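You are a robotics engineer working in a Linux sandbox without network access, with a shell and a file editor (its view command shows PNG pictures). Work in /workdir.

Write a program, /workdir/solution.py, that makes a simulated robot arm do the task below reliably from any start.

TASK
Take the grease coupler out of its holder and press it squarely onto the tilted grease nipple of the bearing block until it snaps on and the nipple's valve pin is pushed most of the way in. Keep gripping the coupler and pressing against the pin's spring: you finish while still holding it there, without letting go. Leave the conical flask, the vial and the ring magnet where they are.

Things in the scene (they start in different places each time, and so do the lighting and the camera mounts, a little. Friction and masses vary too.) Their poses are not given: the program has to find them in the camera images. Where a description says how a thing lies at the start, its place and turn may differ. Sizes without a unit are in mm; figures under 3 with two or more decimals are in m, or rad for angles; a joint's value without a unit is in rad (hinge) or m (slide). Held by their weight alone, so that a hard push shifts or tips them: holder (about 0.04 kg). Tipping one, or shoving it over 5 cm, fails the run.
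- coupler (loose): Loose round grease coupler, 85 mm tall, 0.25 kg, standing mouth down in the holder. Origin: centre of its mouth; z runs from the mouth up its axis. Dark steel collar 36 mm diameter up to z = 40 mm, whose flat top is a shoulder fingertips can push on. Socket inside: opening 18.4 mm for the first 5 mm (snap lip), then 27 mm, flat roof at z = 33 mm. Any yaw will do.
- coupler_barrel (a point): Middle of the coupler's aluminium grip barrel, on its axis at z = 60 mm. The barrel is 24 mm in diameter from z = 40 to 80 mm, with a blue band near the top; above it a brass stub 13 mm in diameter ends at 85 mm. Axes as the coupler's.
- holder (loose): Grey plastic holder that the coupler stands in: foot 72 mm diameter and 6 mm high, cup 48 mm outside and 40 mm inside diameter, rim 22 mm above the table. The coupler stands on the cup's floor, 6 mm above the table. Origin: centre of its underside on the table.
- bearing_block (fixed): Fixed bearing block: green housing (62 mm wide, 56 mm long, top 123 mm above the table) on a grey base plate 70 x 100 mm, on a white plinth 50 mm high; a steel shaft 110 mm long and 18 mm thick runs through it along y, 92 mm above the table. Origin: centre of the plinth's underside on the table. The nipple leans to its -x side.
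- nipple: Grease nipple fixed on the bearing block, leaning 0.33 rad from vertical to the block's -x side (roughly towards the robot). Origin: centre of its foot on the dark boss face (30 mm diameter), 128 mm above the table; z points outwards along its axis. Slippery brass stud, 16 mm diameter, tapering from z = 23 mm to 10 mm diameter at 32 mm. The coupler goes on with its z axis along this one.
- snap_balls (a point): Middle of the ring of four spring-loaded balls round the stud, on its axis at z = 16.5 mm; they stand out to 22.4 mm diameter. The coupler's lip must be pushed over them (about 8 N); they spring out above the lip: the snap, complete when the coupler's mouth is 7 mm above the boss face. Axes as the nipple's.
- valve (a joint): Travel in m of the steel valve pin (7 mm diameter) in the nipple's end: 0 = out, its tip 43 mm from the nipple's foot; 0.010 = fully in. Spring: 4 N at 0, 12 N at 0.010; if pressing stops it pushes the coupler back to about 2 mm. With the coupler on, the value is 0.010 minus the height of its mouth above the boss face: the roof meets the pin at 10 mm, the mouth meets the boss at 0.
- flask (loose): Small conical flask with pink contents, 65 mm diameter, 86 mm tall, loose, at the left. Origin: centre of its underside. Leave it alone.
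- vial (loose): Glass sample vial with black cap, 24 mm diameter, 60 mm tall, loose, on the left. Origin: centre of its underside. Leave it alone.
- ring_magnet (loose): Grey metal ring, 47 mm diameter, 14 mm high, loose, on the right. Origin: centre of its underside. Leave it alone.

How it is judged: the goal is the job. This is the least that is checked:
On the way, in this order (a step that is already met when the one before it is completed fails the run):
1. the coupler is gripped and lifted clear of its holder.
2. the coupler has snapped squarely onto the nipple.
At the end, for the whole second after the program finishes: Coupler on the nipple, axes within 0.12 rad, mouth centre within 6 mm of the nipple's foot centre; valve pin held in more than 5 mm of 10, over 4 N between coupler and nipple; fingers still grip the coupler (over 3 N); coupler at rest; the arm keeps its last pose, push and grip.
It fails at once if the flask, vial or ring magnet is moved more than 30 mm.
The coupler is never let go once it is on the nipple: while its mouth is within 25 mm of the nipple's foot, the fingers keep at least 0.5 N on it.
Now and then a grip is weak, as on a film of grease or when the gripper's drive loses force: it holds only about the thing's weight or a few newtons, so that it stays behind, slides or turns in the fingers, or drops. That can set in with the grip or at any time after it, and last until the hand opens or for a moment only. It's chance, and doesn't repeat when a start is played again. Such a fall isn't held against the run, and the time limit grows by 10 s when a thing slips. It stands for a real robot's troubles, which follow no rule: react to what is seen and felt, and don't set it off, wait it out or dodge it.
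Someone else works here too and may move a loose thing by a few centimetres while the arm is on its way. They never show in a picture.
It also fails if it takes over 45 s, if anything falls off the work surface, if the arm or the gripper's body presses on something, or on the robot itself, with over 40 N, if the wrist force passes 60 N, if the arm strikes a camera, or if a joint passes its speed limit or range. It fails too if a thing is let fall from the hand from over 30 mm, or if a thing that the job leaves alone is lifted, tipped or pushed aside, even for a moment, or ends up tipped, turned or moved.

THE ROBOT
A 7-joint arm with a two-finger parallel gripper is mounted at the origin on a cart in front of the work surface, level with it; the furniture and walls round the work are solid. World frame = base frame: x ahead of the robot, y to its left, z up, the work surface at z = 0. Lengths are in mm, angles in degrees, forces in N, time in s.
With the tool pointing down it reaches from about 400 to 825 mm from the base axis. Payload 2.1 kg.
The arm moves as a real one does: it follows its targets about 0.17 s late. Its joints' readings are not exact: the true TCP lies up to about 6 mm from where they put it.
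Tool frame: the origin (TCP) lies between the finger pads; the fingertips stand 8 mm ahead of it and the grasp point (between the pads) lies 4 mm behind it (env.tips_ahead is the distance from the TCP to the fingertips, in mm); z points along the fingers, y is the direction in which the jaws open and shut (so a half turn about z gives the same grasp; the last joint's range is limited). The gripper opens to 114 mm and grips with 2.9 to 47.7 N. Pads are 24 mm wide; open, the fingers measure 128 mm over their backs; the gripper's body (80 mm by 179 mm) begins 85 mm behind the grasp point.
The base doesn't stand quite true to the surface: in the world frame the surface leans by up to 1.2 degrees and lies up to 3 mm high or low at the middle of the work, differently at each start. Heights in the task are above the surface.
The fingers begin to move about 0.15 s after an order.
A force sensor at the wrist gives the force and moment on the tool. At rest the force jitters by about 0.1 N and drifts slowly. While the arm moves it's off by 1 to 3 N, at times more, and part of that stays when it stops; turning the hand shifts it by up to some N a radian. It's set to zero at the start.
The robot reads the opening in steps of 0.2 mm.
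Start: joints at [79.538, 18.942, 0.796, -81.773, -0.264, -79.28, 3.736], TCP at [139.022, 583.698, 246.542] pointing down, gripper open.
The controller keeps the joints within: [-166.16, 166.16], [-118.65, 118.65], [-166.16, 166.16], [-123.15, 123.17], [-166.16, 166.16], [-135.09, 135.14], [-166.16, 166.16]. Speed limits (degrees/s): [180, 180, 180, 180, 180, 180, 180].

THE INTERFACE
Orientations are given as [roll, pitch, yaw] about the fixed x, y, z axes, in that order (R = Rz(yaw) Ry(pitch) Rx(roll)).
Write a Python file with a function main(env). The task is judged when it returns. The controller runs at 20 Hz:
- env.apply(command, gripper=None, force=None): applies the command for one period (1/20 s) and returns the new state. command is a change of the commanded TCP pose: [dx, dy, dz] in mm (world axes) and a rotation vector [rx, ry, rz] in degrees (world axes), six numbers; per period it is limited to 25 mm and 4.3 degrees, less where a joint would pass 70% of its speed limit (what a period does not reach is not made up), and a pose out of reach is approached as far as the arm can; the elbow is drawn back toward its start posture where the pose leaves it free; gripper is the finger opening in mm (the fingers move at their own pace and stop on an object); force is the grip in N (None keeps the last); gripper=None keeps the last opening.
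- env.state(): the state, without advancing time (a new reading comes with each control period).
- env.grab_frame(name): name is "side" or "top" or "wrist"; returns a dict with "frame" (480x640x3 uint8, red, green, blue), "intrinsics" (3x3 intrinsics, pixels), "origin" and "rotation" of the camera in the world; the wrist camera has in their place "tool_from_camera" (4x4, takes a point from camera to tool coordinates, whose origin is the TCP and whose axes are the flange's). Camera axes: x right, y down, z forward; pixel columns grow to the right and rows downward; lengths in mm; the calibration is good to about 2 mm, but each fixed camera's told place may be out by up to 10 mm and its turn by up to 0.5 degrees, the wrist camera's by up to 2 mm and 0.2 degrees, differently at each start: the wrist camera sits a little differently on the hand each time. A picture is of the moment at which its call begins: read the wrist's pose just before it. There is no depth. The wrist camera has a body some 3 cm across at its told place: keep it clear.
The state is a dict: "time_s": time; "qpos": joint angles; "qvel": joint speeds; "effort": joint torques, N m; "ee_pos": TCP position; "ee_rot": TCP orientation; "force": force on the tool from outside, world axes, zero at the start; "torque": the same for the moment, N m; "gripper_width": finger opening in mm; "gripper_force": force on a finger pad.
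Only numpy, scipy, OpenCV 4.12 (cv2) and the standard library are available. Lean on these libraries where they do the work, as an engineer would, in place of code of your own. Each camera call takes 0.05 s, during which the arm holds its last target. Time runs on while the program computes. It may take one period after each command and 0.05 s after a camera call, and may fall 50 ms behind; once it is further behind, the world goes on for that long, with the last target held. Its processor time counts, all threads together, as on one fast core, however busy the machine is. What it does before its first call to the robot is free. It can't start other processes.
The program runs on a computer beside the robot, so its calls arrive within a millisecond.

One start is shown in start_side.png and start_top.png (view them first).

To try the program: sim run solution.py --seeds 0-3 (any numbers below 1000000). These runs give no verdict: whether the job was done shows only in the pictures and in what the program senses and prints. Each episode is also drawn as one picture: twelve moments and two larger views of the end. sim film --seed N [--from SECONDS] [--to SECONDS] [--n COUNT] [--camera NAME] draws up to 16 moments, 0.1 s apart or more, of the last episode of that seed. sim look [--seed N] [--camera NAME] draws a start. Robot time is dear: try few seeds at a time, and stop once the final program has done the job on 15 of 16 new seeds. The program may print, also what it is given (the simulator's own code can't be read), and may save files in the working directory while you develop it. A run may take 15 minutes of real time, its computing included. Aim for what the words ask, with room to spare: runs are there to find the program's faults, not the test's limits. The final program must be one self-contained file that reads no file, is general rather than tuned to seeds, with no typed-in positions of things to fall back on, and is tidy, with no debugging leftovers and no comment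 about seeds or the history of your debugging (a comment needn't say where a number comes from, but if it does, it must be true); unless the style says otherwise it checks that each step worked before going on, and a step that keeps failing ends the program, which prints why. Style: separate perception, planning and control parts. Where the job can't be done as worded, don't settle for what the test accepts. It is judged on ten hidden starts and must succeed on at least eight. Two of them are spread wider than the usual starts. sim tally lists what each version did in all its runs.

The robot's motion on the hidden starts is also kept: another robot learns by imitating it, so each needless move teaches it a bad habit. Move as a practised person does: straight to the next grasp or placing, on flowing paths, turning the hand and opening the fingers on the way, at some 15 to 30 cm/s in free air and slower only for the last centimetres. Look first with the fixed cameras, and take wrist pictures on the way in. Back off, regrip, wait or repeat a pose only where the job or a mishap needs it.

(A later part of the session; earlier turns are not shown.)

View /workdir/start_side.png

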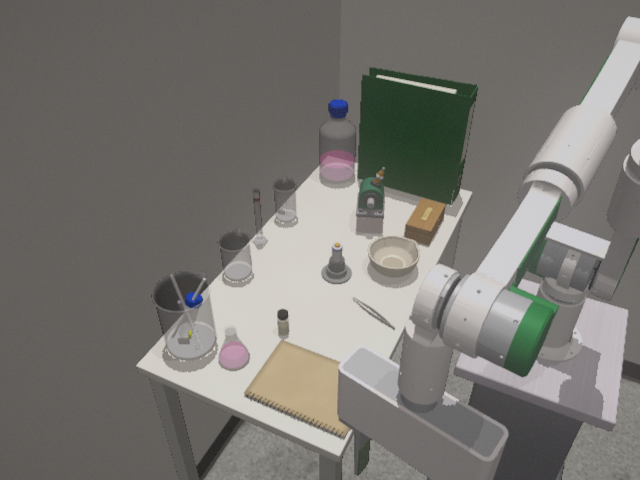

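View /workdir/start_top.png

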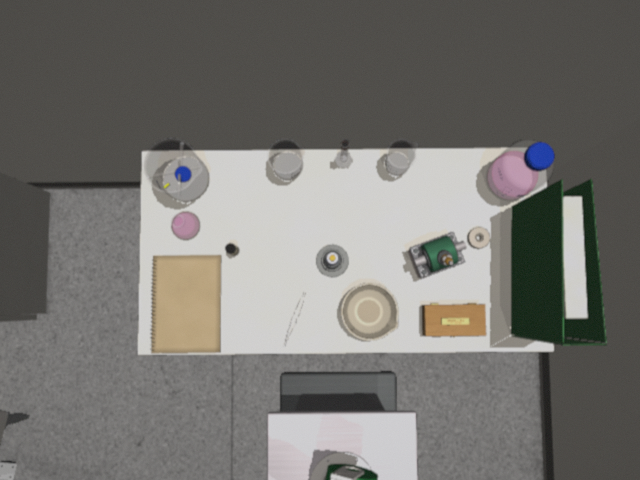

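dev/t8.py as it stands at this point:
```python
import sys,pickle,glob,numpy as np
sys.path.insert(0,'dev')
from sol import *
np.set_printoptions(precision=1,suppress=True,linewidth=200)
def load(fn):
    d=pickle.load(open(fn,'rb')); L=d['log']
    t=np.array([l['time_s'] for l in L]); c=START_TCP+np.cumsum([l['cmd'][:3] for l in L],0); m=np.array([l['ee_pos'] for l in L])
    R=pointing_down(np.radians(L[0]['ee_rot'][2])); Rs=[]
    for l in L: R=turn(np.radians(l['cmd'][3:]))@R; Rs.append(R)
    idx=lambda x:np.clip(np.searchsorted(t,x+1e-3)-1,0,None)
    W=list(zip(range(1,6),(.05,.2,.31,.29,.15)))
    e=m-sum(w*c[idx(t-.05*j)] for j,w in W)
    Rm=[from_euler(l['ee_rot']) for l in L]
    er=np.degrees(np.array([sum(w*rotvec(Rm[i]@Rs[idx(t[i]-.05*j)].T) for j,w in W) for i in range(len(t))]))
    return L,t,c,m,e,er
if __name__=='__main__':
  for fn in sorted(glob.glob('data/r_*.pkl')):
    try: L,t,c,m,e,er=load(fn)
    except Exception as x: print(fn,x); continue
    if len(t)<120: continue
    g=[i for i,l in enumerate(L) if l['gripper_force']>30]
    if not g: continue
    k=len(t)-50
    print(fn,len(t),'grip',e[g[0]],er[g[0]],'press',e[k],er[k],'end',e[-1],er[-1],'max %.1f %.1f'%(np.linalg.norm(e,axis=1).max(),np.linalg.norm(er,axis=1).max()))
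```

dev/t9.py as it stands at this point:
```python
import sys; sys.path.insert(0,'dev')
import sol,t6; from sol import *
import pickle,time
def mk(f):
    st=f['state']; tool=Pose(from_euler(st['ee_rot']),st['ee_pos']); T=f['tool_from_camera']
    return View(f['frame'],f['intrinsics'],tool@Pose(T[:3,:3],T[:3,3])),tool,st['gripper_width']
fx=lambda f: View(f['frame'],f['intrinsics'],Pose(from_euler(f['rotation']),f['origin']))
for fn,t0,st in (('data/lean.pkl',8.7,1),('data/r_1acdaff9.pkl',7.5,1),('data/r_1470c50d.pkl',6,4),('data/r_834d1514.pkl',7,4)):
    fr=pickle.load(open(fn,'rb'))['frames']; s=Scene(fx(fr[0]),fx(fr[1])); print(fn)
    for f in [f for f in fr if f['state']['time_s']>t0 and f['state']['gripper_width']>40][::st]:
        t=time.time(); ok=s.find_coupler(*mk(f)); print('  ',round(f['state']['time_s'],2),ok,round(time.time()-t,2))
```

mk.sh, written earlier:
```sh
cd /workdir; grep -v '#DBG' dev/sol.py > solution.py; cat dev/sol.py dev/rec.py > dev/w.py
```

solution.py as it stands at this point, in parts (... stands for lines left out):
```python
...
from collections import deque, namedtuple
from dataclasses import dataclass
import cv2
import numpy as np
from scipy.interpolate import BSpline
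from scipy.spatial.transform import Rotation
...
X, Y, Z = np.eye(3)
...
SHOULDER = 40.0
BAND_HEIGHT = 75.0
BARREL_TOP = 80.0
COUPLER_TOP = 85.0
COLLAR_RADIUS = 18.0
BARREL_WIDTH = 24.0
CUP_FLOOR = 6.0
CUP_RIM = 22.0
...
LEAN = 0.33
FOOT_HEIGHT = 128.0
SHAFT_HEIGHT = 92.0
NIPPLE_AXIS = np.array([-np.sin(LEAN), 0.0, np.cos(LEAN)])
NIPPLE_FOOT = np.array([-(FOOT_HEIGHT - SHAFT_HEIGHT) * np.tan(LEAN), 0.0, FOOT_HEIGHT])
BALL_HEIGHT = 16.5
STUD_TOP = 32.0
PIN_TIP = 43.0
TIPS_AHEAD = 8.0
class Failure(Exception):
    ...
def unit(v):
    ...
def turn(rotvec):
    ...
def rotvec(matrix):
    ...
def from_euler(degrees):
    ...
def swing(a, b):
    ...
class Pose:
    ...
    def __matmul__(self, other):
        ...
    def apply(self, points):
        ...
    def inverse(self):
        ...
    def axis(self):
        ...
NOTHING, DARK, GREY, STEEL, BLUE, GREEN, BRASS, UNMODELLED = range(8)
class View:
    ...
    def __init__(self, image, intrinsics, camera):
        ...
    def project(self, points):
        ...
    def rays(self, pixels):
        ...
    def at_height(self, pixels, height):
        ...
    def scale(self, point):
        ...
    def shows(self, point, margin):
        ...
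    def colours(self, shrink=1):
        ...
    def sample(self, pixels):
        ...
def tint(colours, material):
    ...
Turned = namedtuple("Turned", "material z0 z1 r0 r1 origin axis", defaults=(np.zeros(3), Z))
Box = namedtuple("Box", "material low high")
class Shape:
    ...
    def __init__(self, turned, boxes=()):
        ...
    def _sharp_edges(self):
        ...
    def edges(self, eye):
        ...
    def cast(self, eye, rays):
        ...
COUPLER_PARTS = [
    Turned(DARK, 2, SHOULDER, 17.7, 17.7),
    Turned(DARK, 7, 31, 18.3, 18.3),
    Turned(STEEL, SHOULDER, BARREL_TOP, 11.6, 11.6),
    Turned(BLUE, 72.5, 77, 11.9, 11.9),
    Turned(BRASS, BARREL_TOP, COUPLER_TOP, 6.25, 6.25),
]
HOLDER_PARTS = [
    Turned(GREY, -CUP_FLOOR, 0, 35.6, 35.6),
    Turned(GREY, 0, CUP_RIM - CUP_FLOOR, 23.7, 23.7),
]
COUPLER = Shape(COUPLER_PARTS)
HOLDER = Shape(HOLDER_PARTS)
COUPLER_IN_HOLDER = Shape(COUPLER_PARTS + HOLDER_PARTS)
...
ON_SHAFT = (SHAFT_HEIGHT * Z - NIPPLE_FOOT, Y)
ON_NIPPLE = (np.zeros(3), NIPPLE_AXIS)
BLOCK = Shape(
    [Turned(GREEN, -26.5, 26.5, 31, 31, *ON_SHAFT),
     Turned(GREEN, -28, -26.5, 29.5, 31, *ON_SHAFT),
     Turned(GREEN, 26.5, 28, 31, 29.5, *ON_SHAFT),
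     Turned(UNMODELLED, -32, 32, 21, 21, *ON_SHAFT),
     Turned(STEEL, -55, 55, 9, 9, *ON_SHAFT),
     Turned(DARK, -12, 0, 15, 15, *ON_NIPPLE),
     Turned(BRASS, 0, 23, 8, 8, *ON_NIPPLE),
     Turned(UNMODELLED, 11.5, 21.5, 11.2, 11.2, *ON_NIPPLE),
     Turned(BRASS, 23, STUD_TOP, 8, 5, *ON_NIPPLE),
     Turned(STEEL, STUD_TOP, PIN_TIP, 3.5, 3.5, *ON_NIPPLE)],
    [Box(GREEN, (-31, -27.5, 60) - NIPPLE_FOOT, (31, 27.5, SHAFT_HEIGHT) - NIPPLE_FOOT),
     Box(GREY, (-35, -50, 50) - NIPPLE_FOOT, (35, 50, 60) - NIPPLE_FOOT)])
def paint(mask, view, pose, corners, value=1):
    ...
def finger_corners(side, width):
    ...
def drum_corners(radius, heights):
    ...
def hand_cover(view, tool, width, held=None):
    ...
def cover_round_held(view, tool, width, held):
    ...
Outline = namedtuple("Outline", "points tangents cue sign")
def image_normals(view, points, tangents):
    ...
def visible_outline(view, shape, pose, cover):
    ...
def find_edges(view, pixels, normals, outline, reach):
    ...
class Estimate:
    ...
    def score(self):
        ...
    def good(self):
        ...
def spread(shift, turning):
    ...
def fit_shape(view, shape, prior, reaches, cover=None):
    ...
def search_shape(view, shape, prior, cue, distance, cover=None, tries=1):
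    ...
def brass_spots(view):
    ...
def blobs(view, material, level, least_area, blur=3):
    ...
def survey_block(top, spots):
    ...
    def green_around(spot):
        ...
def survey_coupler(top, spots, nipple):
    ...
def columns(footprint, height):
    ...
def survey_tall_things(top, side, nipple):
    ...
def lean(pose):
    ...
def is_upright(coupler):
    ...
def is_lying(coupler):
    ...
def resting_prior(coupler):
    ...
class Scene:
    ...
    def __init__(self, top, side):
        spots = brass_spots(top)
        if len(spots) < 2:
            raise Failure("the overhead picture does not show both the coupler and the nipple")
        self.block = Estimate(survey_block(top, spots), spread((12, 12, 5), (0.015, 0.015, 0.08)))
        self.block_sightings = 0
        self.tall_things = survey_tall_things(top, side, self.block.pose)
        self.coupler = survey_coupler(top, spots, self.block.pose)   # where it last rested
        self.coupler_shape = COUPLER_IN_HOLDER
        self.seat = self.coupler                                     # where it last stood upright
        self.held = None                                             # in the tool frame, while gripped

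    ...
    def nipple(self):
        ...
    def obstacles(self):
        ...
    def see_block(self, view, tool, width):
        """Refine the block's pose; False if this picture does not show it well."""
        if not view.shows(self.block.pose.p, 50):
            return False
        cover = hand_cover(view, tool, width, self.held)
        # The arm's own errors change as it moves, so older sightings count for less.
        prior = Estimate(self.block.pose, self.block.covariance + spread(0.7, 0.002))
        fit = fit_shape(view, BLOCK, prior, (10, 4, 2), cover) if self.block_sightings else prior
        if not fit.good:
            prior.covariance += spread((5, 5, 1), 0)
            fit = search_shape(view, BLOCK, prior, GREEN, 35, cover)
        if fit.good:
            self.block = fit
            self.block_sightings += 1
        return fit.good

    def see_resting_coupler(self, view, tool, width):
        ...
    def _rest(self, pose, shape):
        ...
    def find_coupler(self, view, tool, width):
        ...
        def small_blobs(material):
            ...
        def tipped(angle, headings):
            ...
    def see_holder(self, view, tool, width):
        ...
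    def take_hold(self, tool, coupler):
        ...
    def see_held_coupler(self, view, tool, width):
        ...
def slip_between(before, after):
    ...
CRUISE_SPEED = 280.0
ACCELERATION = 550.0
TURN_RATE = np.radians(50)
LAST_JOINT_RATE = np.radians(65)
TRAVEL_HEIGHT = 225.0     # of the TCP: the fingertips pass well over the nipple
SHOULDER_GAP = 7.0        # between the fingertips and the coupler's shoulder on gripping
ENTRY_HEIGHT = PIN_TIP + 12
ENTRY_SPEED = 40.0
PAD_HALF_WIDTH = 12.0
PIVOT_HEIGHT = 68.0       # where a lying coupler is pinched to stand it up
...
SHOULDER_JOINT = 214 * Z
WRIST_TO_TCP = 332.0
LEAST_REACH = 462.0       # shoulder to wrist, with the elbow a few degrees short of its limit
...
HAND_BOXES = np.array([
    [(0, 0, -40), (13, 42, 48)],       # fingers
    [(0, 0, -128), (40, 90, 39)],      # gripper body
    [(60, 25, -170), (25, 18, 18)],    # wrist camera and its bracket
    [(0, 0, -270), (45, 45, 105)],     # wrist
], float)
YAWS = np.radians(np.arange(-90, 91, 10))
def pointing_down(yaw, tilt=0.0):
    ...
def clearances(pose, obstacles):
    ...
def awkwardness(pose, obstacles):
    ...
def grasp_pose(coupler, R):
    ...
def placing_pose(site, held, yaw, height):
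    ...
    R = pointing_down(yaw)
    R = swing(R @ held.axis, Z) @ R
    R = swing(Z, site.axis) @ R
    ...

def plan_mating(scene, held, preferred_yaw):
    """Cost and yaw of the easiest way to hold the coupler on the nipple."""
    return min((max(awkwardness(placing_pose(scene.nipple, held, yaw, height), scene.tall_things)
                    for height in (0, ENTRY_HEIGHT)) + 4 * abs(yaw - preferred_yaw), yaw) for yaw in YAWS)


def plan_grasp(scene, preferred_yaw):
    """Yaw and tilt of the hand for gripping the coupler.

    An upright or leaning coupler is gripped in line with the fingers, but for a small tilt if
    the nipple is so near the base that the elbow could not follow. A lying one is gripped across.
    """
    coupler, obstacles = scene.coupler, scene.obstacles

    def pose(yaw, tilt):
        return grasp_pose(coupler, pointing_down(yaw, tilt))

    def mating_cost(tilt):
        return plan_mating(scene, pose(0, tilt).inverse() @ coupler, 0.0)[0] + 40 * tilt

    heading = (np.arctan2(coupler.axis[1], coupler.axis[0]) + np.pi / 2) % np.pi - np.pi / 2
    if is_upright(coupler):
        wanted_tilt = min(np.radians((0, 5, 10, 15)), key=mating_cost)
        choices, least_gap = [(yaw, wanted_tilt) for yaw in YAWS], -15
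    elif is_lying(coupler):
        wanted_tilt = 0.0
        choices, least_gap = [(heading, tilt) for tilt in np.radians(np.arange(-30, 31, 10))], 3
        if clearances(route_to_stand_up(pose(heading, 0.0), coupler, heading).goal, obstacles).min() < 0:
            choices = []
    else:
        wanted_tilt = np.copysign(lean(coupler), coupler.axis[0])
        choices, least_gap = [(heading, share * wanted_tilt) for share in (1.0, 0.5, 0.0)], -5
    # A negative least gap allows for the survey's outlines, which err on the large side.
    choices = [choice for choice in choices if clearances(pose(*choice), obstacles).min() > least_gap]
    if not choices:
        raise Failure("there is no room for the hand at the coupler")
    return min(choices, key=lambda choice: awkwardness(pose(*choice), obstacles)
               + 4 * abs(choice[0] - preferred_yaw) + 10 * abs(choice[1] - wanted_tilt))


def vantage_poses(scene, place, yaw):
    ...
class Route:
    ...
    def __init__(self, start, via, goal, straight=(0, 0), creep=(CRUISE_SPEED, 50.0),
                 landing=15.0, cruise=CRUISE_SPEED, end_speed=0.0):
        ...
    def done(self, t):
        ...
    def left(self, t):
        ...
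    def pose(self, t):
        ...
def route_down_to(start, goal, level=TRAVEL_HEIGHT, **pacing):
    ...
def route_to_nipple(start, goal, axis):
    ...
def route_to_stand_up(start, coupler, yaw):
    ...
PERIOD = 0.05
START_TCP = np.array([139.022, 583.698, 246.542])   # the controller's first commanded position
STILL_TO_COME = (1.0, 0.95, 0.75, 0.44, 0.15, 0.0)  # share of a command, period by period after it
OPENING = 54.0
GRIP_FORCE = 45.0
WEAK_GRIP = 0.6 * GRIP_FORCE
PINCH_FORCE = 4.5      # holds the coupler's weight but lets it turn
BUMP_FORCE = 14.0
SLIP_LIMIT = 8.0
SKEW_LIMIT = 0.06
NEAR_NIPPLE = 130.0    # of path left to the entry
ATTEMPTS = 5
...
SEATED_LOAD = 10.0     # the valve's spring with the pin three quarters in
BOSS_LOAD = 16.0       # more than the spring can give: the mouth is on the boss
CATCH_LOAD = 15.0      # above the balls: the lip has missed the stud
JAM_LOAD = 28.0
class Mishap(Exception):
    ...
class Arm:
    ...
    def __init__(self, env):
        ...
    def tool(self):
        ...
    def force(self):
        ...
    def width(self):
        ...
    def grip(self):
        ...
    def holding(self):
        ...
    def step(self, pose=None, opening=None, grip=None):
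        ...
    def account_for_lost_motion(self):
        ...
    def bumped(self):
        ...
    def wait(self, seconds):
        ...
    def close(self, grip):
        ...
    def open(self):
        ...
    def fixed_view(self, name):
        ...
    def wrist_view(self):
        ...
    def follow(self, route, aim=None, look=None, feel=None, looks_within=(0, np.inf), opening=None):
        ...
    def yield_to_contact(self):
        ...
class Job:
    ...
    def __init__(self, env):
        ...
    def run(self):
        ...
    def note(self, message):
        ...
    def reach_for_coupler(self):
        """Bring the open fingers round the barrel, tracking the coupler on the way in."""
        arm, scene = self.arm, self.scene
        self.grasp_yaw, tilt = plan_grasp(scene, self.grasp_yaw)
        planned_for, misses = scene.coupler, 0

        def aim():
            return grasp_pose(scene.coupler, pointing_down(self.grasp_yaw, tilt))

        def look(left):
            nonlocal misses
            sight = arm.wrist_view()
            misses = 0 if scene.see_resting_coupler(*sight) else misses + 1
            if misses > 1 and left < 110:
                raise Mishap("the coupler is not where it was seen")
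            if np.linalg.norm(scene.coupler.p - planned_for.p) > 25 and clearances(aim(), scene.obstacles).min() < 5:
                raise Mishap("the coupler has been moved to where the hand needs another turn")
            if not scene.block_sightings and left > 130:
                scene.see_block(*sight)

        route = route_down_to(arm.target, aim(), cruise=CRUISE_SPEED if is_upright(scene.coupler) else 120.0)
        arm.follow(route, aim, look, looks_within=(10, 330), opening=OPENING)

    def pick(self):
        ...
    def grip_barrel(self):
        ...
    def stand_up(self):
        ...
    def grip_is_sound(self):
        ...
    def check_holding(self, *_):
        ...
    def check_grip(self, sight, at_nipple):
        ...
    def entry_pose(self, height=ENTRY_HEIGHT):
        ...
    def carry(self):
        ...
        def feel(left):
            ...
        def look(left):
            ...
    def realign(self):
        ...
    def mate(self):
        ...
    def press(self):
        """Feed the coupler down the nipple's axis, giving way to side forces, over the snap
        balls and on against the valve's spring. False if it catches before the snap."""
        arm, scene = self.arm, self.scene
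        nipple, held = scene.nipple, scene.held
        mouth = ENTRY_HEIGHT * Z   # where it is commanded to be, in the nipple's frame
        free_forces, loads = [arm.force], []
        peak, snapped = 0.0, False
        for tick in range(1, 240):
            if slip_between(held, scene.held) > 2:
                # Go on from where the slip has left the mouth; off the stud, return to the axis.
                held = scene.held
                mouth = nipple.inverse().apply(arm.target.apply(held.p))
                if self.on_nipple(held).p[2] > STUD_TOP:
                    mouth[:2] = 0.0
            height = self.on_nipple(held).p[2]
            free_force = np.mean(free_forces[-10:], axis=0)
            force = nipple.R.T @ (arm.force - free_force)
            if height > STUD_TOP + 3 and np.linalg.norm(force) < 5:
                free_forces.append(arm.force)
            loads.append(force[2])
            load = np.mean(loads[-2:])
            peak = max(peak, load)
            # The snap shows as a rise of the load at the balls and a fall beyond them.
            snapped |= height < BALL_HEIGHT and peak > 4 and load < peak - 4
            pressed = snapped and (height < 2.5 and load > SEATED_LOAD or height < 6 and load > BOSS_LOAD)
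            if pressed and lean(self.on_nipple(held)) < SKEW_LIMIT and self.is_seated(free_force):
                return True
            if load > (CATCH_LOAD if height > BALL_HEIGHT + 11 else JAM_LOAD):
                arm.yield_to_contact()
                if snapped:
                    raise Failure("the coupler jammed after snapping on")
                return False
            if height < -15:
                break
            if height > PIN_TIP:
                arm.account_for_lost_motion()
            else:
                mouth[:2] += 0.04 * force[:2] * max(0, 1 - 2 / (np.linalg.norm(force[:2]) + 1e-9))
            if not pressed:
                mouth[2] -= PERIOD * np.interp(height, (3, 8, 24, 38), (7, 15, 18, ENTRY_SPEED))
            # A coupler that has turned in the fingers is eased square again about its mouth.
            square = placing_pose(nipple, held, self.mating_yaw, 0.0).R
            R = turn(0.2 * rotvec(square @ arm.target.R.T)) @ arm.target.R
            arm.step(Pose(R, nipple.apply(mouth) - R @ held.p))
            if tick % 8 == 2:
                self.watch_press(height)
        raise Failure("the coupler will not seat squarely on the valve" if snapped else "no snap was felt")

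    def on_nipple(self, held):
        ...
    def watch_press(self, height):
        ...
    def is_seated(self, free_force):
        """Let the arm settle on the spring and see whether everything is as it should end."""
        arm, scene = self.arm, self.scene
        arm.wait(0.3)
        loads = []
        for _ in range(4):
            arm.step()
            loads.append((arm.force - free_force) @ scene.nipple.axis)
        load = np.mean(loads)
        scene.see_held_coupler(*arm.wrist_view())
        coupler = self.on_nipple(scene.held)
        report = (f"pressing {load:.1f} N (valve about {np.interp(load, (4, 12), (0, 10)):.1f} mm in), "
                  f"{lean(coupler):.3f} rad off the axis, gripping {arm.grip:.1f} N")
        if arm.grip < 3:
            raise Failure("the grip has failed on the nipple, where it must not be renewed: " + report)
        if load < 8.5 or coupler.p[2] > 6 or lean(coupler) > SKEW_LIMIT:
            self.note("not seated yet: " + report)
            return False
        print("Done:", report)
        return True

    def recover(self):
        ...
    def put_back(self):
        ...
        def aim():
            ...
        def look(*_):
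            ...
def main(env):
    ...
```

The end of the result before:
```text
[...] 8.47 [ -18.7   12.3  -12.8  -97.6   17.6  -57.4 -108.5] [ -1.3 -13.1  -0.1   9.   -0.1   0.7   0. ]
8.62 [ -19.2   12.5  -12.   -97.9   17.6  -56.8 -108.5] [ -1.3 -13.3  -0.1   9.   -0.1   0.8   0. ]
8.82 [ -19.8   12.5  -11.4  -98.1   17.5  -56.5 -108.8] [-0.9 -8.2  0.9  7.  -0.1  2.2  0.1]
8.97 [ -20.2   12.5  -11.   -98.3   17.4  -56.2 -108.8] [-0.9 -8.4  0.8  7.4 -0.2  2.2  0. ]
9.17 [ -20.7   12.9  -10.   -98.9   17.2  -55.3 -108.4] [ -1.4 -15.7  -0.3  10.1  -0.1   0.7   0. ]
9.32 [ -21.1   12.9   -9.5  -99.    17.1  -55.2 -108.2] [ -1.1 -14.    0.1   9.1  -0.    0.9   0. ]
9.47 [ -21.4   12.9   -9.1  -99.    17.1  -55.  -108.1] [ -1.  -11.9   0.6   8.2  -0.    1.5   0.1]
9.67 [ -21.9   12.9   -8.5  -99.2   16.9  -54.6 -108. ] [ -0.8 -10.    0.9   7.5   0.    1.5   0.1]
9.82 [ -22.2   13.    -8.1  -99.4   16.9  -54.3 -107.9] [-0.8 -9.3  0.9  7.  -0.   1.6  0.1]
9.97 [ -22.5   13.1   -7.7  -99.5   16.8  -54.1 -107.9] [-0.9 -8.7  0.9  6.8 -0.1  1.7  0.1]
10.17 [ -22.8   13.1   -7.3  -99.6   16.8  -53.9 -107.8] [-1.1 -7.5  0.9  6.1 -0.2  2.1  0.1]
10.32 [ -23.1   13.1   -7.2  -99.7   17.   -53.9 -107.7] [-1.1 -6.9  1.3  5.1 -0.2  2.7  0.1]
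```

```bash
cd /workdir && cat > dev/t9.py <<'E'
import sys,glob; sys.path.insert(0,'dev')
import sol; from sol import *
from t8 import load
import pickle,copy
def mk(f):
    st=f['state']; tool=Pose(from_euler(st['ee_rot']),st['ee_pos']); T=f['tool_from_camera']
    return View(f['frame'],f['intrinsics'],tool@Pose(T[:3,:3],T[:3,3])),tool,st['gripper_width']
fx=lambda f: View(f['frame'],f['intrinsics'],Pose(from_euler(f['rotation']),f['origin']))
def see(self,view,tool,width,a,b,c):
    if not view.shows(self.block.pose.p, 50): return False
    cover = hand_cover(view, tool, width, self.held)
    travel=np.linalg.norm(tool.p-getattr(self,'at',tool.p))
    prior = Estimate(self.block.pose, self.block.covariance + spread(min(a+b*travel,6), min(0.002+c*travel,.012)))
    fit = fit_shape(view, BLOCK, prior, (10, 4, 2), cover) if self.block_sightings else prior
    if not fit.good:
        prior.covariance += spread((5, 5, 1), 0)
        fit = search_shape(view, BLOCK, prior, GREEN, 35, cover)
    if fit.good: self.block = fit; self.block_sightings += 1; self.at=tool.p
    return fit.good
np.set_printoptions(precision=1,suppress=True,linewidth=220)
SET=[(.7,0,0),(2,0,0),(1,.1,0),(2,.1,0),(2,.1,.0002),(4,.1,0)]
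R=[]
for fn in sorted(glob.glob('data/r_*.pkl')):
    L,t,c,m,e,er=load(fn)
    if not 150<len(t)<240 or '8974' in fn: continue
    d=pickle.load(open(fn,'rb')); fr=d['frames']; s0=Scene(fx(fr[0]),fx(fr[1]))
    S=[copy.deepcopy(s0) for _ in SET]; s=s0
    end=Pose(from_euler(L[-1]['ee_rot']),L[-1]['ee_pos']); row=[]; sights=[]
    for f in fr[2:]:
        v,tool,w=mk(f)
        if w>26:
            s.held=None; s.see_resting_coupler(v,tool,w); sights.append((v,tool,w,None))
        elif w>20:
            if s.held is None: s.take_hold([Pose(from_euler(l['ee_rot']),l['ee_pos']) for l in d['log'] if l['time_s']<f['state']['time_s']-.2][-1],s.coupler)
            s.see_held_coupler(v,tool,w); sights.append((v,tool,w,s.held))
    mouth=end.apply(s.held.p); F=np.array([l['force'] for l in L]); load_=(F[-1]-F[-60:-50].mean(0))@-end.axis
    for q,par in zip(S,SET):
        for v,tool,w,h in sights:
            if h is None and q.block_sightings: continue
            if h is not None and np.linalg.norm(tool.p-end.p)<60: break
            q.held=h; see(q,v,tool,w,*par)
        row.append(np.r_[q.nipple.inverse().apply(mouth),np.degrees(lean(q.nipple.inverse()@end@s.held))])
    print(fn[7:11],'%.0f'%load_,*row); R.append(row)
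R=np.array(R); print(R.mean(0)); print(R.std(0))
E
python dev/t9.py
```

```text
Traceback (most recent call last):
  File "/workdir/dev/t9.py", line 36, in <module>
    mouth=end.apply(s.held.p); F=np.array([l['force'] for l in L]); load_=(F[-1]-F[-60:-50].mean(0))@-end.axis
                    ^^^^^^^^
AttributeError: 'NoneType' object has no attribute 'p'
```

```bash
cd /workdir && sed -i 's/^    mouth=end.apply/    if s.held is None: continue\n    mouth=end.apply/' dev/t9.py && python dev/t9.py
```

```text
4157 11 [ 1.1  0.1 -0.6  0.7] [ 1.1  0.2 -0.7  0.7] [ 1.1  0.2 -0.8  0.7] [ 1.1  0.2 -0.8  0.7] [ 1.   0.1 -1.   0.8] [ 1.1  0.2 -0.8  0.7]
5d62 10 [ 0.4  0.4 -0.1  0.4] [0.3 0.7 1.8 0.5] [0.4 0.7 2.1 0.5] [0.4 0.7 2.2 0.5] [0.4 1.  2.2 0.8] [0.4 0.7 2.3 0.5]
6000 10 [ 0.3 -0.5  0.5  0.2] [ 0.1 -0.6  1.   0.2] [ 0.2 -0.6  1.1  0.2] [ 0.1 -0.6  1.1  0.2] [ 0.4 -0.5  0.8  0.2] [ 0.1 -0.6  1.1  0.2]
649e 9 [0.8 0.4 0.5 1. ] [1.3 0.2 1.8 1.2] [1.4 0.2 1.9 1.3] [1.4 0.2 2.  1.3] [1.6 0.  2.2 1.6] [1.4 0.2 2.1 1.3]
6ac3 10 [0.9 0.1 1.1 0.4] [0.9 0.1 0.9 0.5] [0.8 0.1 0.8 0.5] [0.8 0.1 0.8 0.5] [0.7 0.1 0.8 0.3] [0.9 0.1 0.9 0.5]
747c 10 [0.8 1.2 0.6 0.2] [1.  1.2 2.  0.3] [1.1 1.2 2.1 0.3] [1.1 1.2 2.1 0.3] [1.1 1.  2.1 0.4] [1.1 1.2 2.2 0.3]
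769d 12 [-1.1 -1.6 -4.3  0.1] [-1.1 -1.6 -3.9  0.1] [-1.1 -1.5 -3.7  0.1] [-1.1 -1.5 -3.6  0.1] [-1.1 -1.5 -3.5  0.2] [-1.1 -1.5 -3.5  0.2]
7a67 11 [0.5 0.2 0.4 0.5] [0.6 0.3 0.4 0.6] [0.7 0.4 0.3 0.7] [0.7 0.4 0.2 0.7] [0.5 0.2 0.3 0.5] [0.7 0.4 0.2 0.7]
96d5 10 [0.5 0.4 0.7 0.6] [0.4 0.4 0.7 0.6] [0.4 0.5 0.5 0.5] [0.4 0.5 0.5 0.5] [ 0.5 -0.3  1.1  1.1] [0.4 0.5 0.5 0.5]
af0d 25 [ 0.5 -0.6  4.8  0.6] [ 0.3 -0.9  1.2  0.6] [ 0.2 -1.1  0.   0.6] [ 0.2 -1.1  0.   0.6] [ 0.3 -1.2 -0.3  0.6] [ 0.2 -1.  -0.   0.6]
cb28 10 [ 0.4 -0.  -0.2  0.4] [ 0.3 -0.1  0.3  0.3] [ 0.3 -0.1  0.4  0.3] [ 0.3 -0.1  0.4  0.3] [0.2 0.  0.3 0.1] [ 0.4 -0.1  0.4  0.3]
cb3d 10 [ 0.3 -0.9 -0.8  0.6] [ 0.4 -0.9 -0.1  0.6] [ 0.4 -0.9 -0.1  0.6] [ 0.4 -0.9 -0.1  0.6] [ 0.3 -0.8  0.1  0.6] [ 0.4 -0.9  0.   0.6]
faaa 11 [ 0.4 -0.5 -0.1  0.1] [ 0.4 -0.5  0.1  0.1] [ 0.3 -0.5 -0.3  0.1] [ 0.3 -0.5 -0.4  0.1] [ 0.1 -0.4 -0.4  0.2] [ 0.4 -0.5 -0.5  0.2]
[[ 0.4 -0.1  0.2  0.5]
 [ 0.5 -0.1  0.4  0.5]
 [ 0.5 -0.1  0.3  0.5]
 [ 0.5 -0.1  0.4  0.5]
 [ 0.5 -0.2  0.4  0.6]
 [ 0.5 -0.1  0.4  0.5]]
[[0.5 0.7 1.9 0.3]
 [0.6 0.7 1.5 0.3]
 [0.6 0.8 1.5 0.3]
 [0.6 0.8 1.5 0.3]
 [0.6 0.7 1.5 0.4]
 [0.6 0.7 1.5 0.3]]
```

```bash
cd /workdir && cp solution.py dev/solution_v20.py && python - <<'E'
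s=open('dev/sol.py').read()
def rep(a,b):
    global s
    assert s.count(a)==1,(s.count(a),a)
    s=s.replace(a,b)
rep("""        self.block_sightings = 0
""","""        self.block_sightings = 0
        self.block_seen_from = top.camera.p
""")
rep("""        prior = Estimate(self.block.pose, self.block.covariance + spread(0.7, 0.002))
""","""        travel = np.linalg.norm(view.camera.p - self.block_seen_from)
        prior = Estimate(self.block.pose, self.block.covariance + spread(min(1.5 + 0.1 * travel, 6), 0.002))
""")
rep("""            self.block = fit
""","""            self.block, self.block_seen_from = fit, view.camera.p
""")
rep("height < 6 and load > BOSS_LOAD","height < 8 and load > BOSS_LOAD")
rep("coupler.p[2] > 6 or","coupler.p[2] > 8 or")
open('dev/sol.py','w').write(s)
E
sh dev/mk.sh; (cat dev/w.py; echo "WEAK_AT=9; WEAK_F=14.3"; cat dev/inj2.py) > dev/wi.py; sim run dev/wi.py --seeds 203 | grep -v "press [0-9]"
```

```text
seed 203: ran (18.7 s)
  peaks (forces smoothed over 0.04 s; joint_speed as a share of its limit): {'wrist_N': 10.83, 'joint_speed': 0.25}
  printed:
    pick 3.3 1 [ 668.7 -204.8    6. ]
    pick 3.55 2 [ 668.7 -204.8    6. ]
    pick 3.8 3 [ 668.7 -204.8    6. ]
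    pick 4.05 0 [ 667.5 -225.4    7.9]
    pick 4.3 0 [ 667.6 -224.7    7.6]
    pick 4.55 0 [ 667.7 -224.7    7.8]
    pick 4.8 0 [ 667.6 -224.7    7.9]
    grip 59.99999999999999 [ 0.3  1.1 52.8] 23.256 45.01939520530868 [0.1 0.4 1.6]
    6.0 s: the grip has gone weak (13.2 N)
    holder [ 667.2 -224.6    8. ] 0.93 51
    holder [ 667.8 -224.5    8. ] 0.95 53
    pick 7.35 0 [ 668.9 -224.8    8.2]
    pick 7.6 0 [ 669.1 -224.8    9. ]
    pick 7.85 0 [ 669.2 -224.5   10.2]
    pick 8.1 0 [ 669.2 -224.2   10.3]
    pick 8.35 0 [ 669.2 -224.    10.1]
    pick 8.6 0 [ 669.4 -224.     9.5]
    pick 8.85 0 [ 669.2 -223.9    8.6]
    pick 9.1 0 [ 669.2 -224.1    8. ]
    pick 9.35 0 [ 669.  -224.5    7.8]
    grip 80.0 [-0.5  1.6 54.5] 23.256 44.9989156468564 [-0.3 -0.4  0.5]
    held 10.35 [-1.1  0.6 54.8] [ 0.3 -0. ] [572.1 150.9 128. ] 0 (1, 0.9, 91) 23.3 45.0
    held 10.6 [-1.1  0.5 55.3] [ 0.1 -0. ] [572.1 150.9 128. ] 0 (1, 0.89, 94) 23.3 45.0
    held 10.85 [-1.1  0.5 55.6] [ 0.1 -0. ] [572.1 150.9 128. ] 0 (1, 0.89, 93) 23.3 45.0
    held 11.1 [-1.3  0.4 55.8] [ 0. -0.] [572.1 150.9 128. ] 0 (1, 0.87, 92) 23.3 45.0
    held 11.35 [-1.1  0.5 55.7] [-0. -0.] [572.1 150.9 128. ] 0 (1, 0.88, 92) 23.3 45.0
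    held 11.6 [-1.2  0.5 55.5] [ 0.1 -0. ] [572.1 150.9 128. ] 0 (1, 0.89, 90) 23.3 45.0
    held 11.85 [-1.2  0.5 55.4] [ 0.1 -0. ] [572.1 150.9 128. ] 0 (1, 0.9, 96) 23.3 45.0
    held 12.1 [-1.2  0.5 55.3] [ 0.1 -0. ] [572.1 150.9 128. ] 0 (1, 0.89, 94) 23.3 45.0
    held 12.35 [-1.1  0.5 55. ] [ 0.2 -0. ] [572.1 150.9 128. ] 0 (1, 0.87, 91) 23.3 45.0
    held 12.6 [-1.1  0.4 55.7] [-0.1 -0. ] [576.4 133.  124.5] 1 (1, 0.85, 87) 23.3 45.0
    held 12.85 [-1.1  0.5 55.1] [ 0.1 -0. ] [576.5 132.  125.9] 2 (1, 0.86, 88) 23.3 45.0
    held 13.1 [-1.1  0.4 55.3] [ 0. -0.] [576.7 131.5 126. ] 3 (1, 0.88, 89) 23.3 45.0
    held 13.35 [-1.1  0.4 55.6] [-0. -0.] [576.6 131.8 125.5] 4 (1, 0.84, 81) 23.3 45.0
    held 13.55 [-1.1  0.4 55.4] [ 0. -0.] [576.7 131.5 125.4] 5 (1, 0.85, 82) 23.3 45.0
    held 14.0 [-1.   0.4 55.5] [-0.1 -0. ] [576.7 131.5 125.4] 5 (1, 0.8, 77) 23.3 45.0
    Done: pressing 11.1 N (valve about 8.9 mm in), 0.032 rad off the axis, gripping 45.6 N
    data/r_11d0b24a.pkl
seed 203 drawn, picture: /workdir/pics/film_62_203.png
1 run
```

```bash
cd /workdir && python - <<'E'
s=open('dev/sol.py').read()
def rep(a,b):
    global s
    assert s.count(a)==1,(s.count(a),a)
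    s=s.replace(a,b)
rep("def plan_grasp(scene, preferred_yaw):","def plan_grasp(scene, hand, preferred_yaw):")
rep("""    return min(choices, key=lambda choice: awkwardness(pose(*choice), obstacles)
               + 4 * abs(choice[0] - preferred_yaw)""","""    # Fingers that are round the barrel already grip again without turning.
    turn_cost = 1000 if np.linalg.norm(hand.p - grasp_pose(coupler, hand.R).p) < 15 else 4
    return min(choices, key=lambda choice: awkwardness(pose(*choice), obstacles)
               + turn_cost * abs(choice[0] - preferred_yaw)""")
rep("plan_grasp(scene, self.grasp_yaw)","plan_grasp(scene, arm.target, self.grasp_yaw)")
open('dev/sol.py','w').write(s)
E
sh dev/mk.sh; (cat dev/w.py; echo "WEAK_AT=9; WEAK_F=14.3"; cat dev/inj2.py) > dev/wi.py; sim run dev/wi.py --seeds 203 | grep -v "press [0-9]\|held "
```

```text
seed 203: ran (17.33 s, 0.08 s of it while the program computed)
  peaks (forces smoothed over 0.04 s; joint_speed as a share of its limit): {'wrist_N': 12.98, 'joint_speed': 0.25}
  printed:
    pick 3.38 1 [ 668.7 -204.8    6. ]
    pick 3.63 2 [ 668.7 -204.8    6. ]
    pick 3.88 3 [ 668.7 -204.8    6. ]
    pick 4.13 0 [ 667.5 -225.4    7.8]
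    pick 4.38 0 [ 667.6 -224.7    7.6]
    pick 4.63 0 [ 667.7 -224.7    7.8]
    pick 4.88 0 [ 667.6 -224.7    7.9]
    grip 59.99999999999999 [ 0.3  1.1 52.8] 23.256 45.03707064664923 [-0.3  0.3  1.6]
    6.4 s: the grip has gone weak (14.5 N)
    holder [ 666.6 -224.3    8. ] 0.92 57
    holder [ 666.8 -224.2    8. ] 0.89 57
    holder [ 666.8 -224.3    8. ] 0.94 58
    holder [ 666.9 -224.4    8.1] 0.93 57
    holder [ 666.8 -224.5    8.1] 0.91 52
    holder [ 666.8 -224.5    8.2] 0.91 49
    grip 59.99999999999999 [-0.3  0.  55.3] 23.256 44.99988790601492 [-0.1  0.   0.5]
    Done: pressing 10.8 N (valve about 8.5 mm in), 0.008 rad off the axis, gripping 45.0 N
    data/r_11d0b24a.pkl
seed 203 drawn, picture: /workdir/pics/film_63_203.png
1 run
```

```bash
cd /workdir && python -m pyflakes solution.py; grep -c "DBG\|dbg" solution.py; sim run solution.py --seeds 300-307
```

```text
0
seed 300: ran (11.8 s, 0.1 s of it while the program computed)
  peaks (forces smoothed over 0.04 s; joint_speed as a share of its limit): {'wrist_N': 10.37, 'joint_speed': 0.21}
  printed:
    Done: pressing 11.1 N (valve about 8.8 mm in), 0.004 rad off the axis, gripping 45.0 N
seed 301: ran (12.11 s, 0.06 s of it while the program computed)
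  peaks (forces smoothed over 0.04 s; joint_speed as a share of its limit): {'wrist_N': 10.21, 'joint_speed': 0.33}
  printed:
    Done: pressing 10.7 N (valve about 8.3 mm in), 0.004 rad off the axis, gripping 45.0 N
seed 302: ran (13.27 s, 0.07 s of it while the program computed)
  peaks (forces smoothed over 0.04 s; joint_speed as a share of its limit): {'wrist_N': 10.17, 'joint_speed': 0.25}
  printed:
    Done: pressing 11.5 N (valve about 9.4 mm in), 0.012 rad off the axis, gripping 32.8 N
seed 303: ran (11.26 s, 0.06 s of it while the program computed)
  peaks (forces smoothed over 0.04 s; joint_speed as a share of its limit): {'wrist_N': 10.32, 'joint_speed': 0.15}
  printed:
    Done: pressing 11.3 N (valve about 9.1 mm in), 0.003 rad off the axis, gripping 45.0 N
seed 304: ran (11.71 s, 0.06 s of it while the program computed)
  peaks (forces smoothed over 0.04 s; joint_speed as a share of its limit): {'wrist_N': 10.29, 'joint_speed': 0.22}
  printed:
    Done: pressing 11.1 N (valve about 8.8 mm in), 0.001 rad off the axis, gripping 45.0 N
seed 305: ran (11.81 s, 0.06 s of it while the program computed)
  peaks (forces smoothed over 0.04 s; joint_speed as a share of its limit): {'wrist_N': 10.12, 'joint_speed': 0.2}
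  printed:
    Done: pressing 11.0 N (valve about 8.7 mm in), 0.002 rad off the axis, gripping 44.9 N
seed 306: ran (12.47 s, 0.07 s of it while the program computed)
  peaks (forces smoothed over 0.04 s; joint_speed as a share of its limit): {'wrist_N': 10.94, 'joint_speed': 0.26}
  printed:
    Done: pressing 11.4 N (valve about 9.2 mm in), 0.002 rad off the axis, gripping 45.0 N
seed 307: ran (14.0 s, 0.05 s of it while the program computed)
  peaks (forces smoothed over 0.04 s; joint_speed as a share of its limit): {'wrist_N': 16.04, 'joint_speed': 0.25}
  printed:
    Done: pressing 17.4 N (valve about 10.0 mm in), 0.005 rad off the axis, gripping 45.0 N
seed 300 drawn, picture: /workdir/pics/film_71_300.png
seed 301 drawn, picture: /workdir/pics/film_71_301.png
seed 302 drawn, picture: /workdir/pics/film_71_302.png
seed 303 drawn, picture: /workdir/pics/film_71_303.png
seed 304 drawn, picture: /workdir/pics/film_71_304.png
seed 305 drawn, picture: /workdir/pics/film_71_305.png
seed 306 drawn, picture: /workdir/pics/film_71_306.png
seed 307 drawn, picture: /workdir/pics/film_71_307.png
8 run
```

```bash
cd /workdir && sim run solution.py --seeds 308-315; sim tally | tail -4
```

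View /workdir/pics/film_71_307.png

```text
seed 308: ran (11.78 s, 0.08 s of it while the program computed)
  peaks (forces smoothed over 0.04 s; joint_speed as a share of its limit): {'wrist_N': 13.71, 'joint_speed': 0.18}
  printed:
    Done: pressing 10.8 N (valve about 8.5 mm in), 0.002 rad off the axis, gripping 45.0 N
seed 309: ran (13.95 s, 0.05 s of it while the program computed)
  peaks (forces smoothed over 0.04 s; joint_speed as a share of its limit): {'wrist_N': 10.32, 'joint_speed': 0.25}
  printed:
    Done: pressing 11.0 N (valve about 8.7 mm in), 0.003 rad off the axis, gripping 45.0 N
seed 310: ran (13.61 s, 0.06 s of it while the program computed)
  peaks (forces smoothed over 0.04 s; joint_speed as a share of its limit): {'wrist_N': 10.92, 'joint_speed': 0.24}
  printed:
    Done: pressing 11.0 N (valve about 8.7 mm in), 0.005 rad off the axis, gripping 45.0 N
seed 311: ran (12.12 s, 0.07 s of it while the program computed)
  peaks (forces smoothed over 0.04 s; joint_speed as a share of its limit): {'wrist_N': 10.57, 'joint_speed': 0.29}
  printed:
    Done: pressing 11.1 N (valve about 8.9 mm in), 0.005 rad off the axis, gripping 45.0 N
seed 312: ran (12.46 s, 0.06 s of it while the program computed)
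  peaks (forces smoothed over 0.04 s; joint_speed as a share of its limit): {'wrist_N': 10.23, 'joint_speed': 0.3}
  printed:
    Done: pressing 10.7 N (valve about 8.3 mm in), 0.005 rad off the axis, gripping 45.0 N
seed 313: ran (12.67 s, 0.07 s of it while the program computed)
  peaks (forces smoothed over 0.04 s; joint_speed as a share of its limit): {'wrist_N': 13.28, 'joint_speed': 0.29}
  printed:
    Done: pressing 11.0 N (valve about 8.7 mm in), 0.003 rad off the axis, gripping 45.0 N
seed 314: ran (12.1 s)
  peaks (forces smoothed over 0.04 s; joint_speed as a share of its limit): {'wrist_N': 10.79, 'joint_speed': 0.3}
  printed:
    Done: pressing 11.2 N (valve about 9.0 mm in), 0.004 rad off the axis, gripping 45.0 N
seed 315: ran (13.46 s, 0.11 s of it while the program computed)
  peaks (forces smoothed over 0.04 s; joint_speed as a share of its limit): {'wrist_N': 10.95, 'joint_speed': 0.26}
  printed:
    Done: pressing 11.2 N (valve about 9.0 mm in), 0.001 rad off the axis, gripping 44.9 N
seed 308 drawn, picture: /workdir/pics/film_79_308.png
seed 309 drawn, picture: /workdir/pics/film_79_309.png
seed 310 drawn, picture: /workdir/pics/film_79_310.png
seed 311 drawn, picture: /workdir/pics/film_79_311.png
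seed 312 drawn, picture: /workdir/pics/film_79_312.png
seed 313 drawn, picture: /workdir/pics/film_79_313.png
seed 314 drawn, picture: /workdir/pics/film_79_314.png
seed 315 drawn, picture: /workdir/pics/film_79_315.png
8 run
version 21, dev/w.py: 1 runs, on seeds 212; peak wrist force 25 N, highest fall 0 mm, largest shift of a thing to be left alone 0 mm
version 22, dev/wi.py: 1 runs, on seeds 203; peak wrist force 11 N, highest fall 0 mm, largest shift of a thing to be left alone 3 mm
version 23, dev/wi.py: 1 runs, on seeds 203; peak wrist force 13 N, highest fall 0 mm, largest shift of a thing to be left alone 1 mm
version 24, solution.py as it stands: 16 runs, on seeds 300-315; peak wrist force 16 N, highest fall 0 mm, largest shift of a thing to be left alone 3 mm
```

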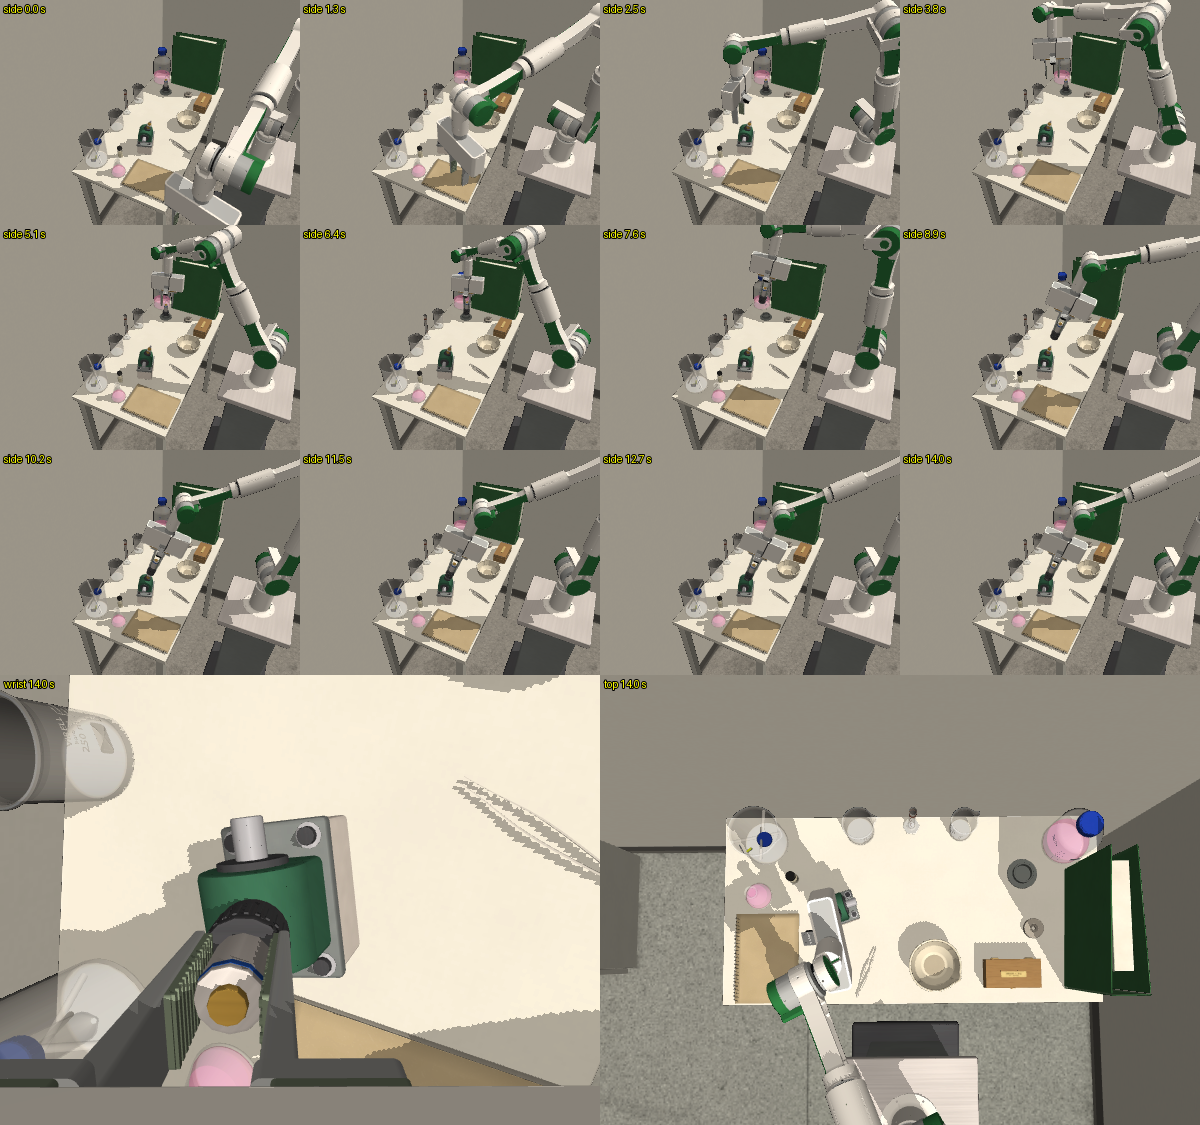

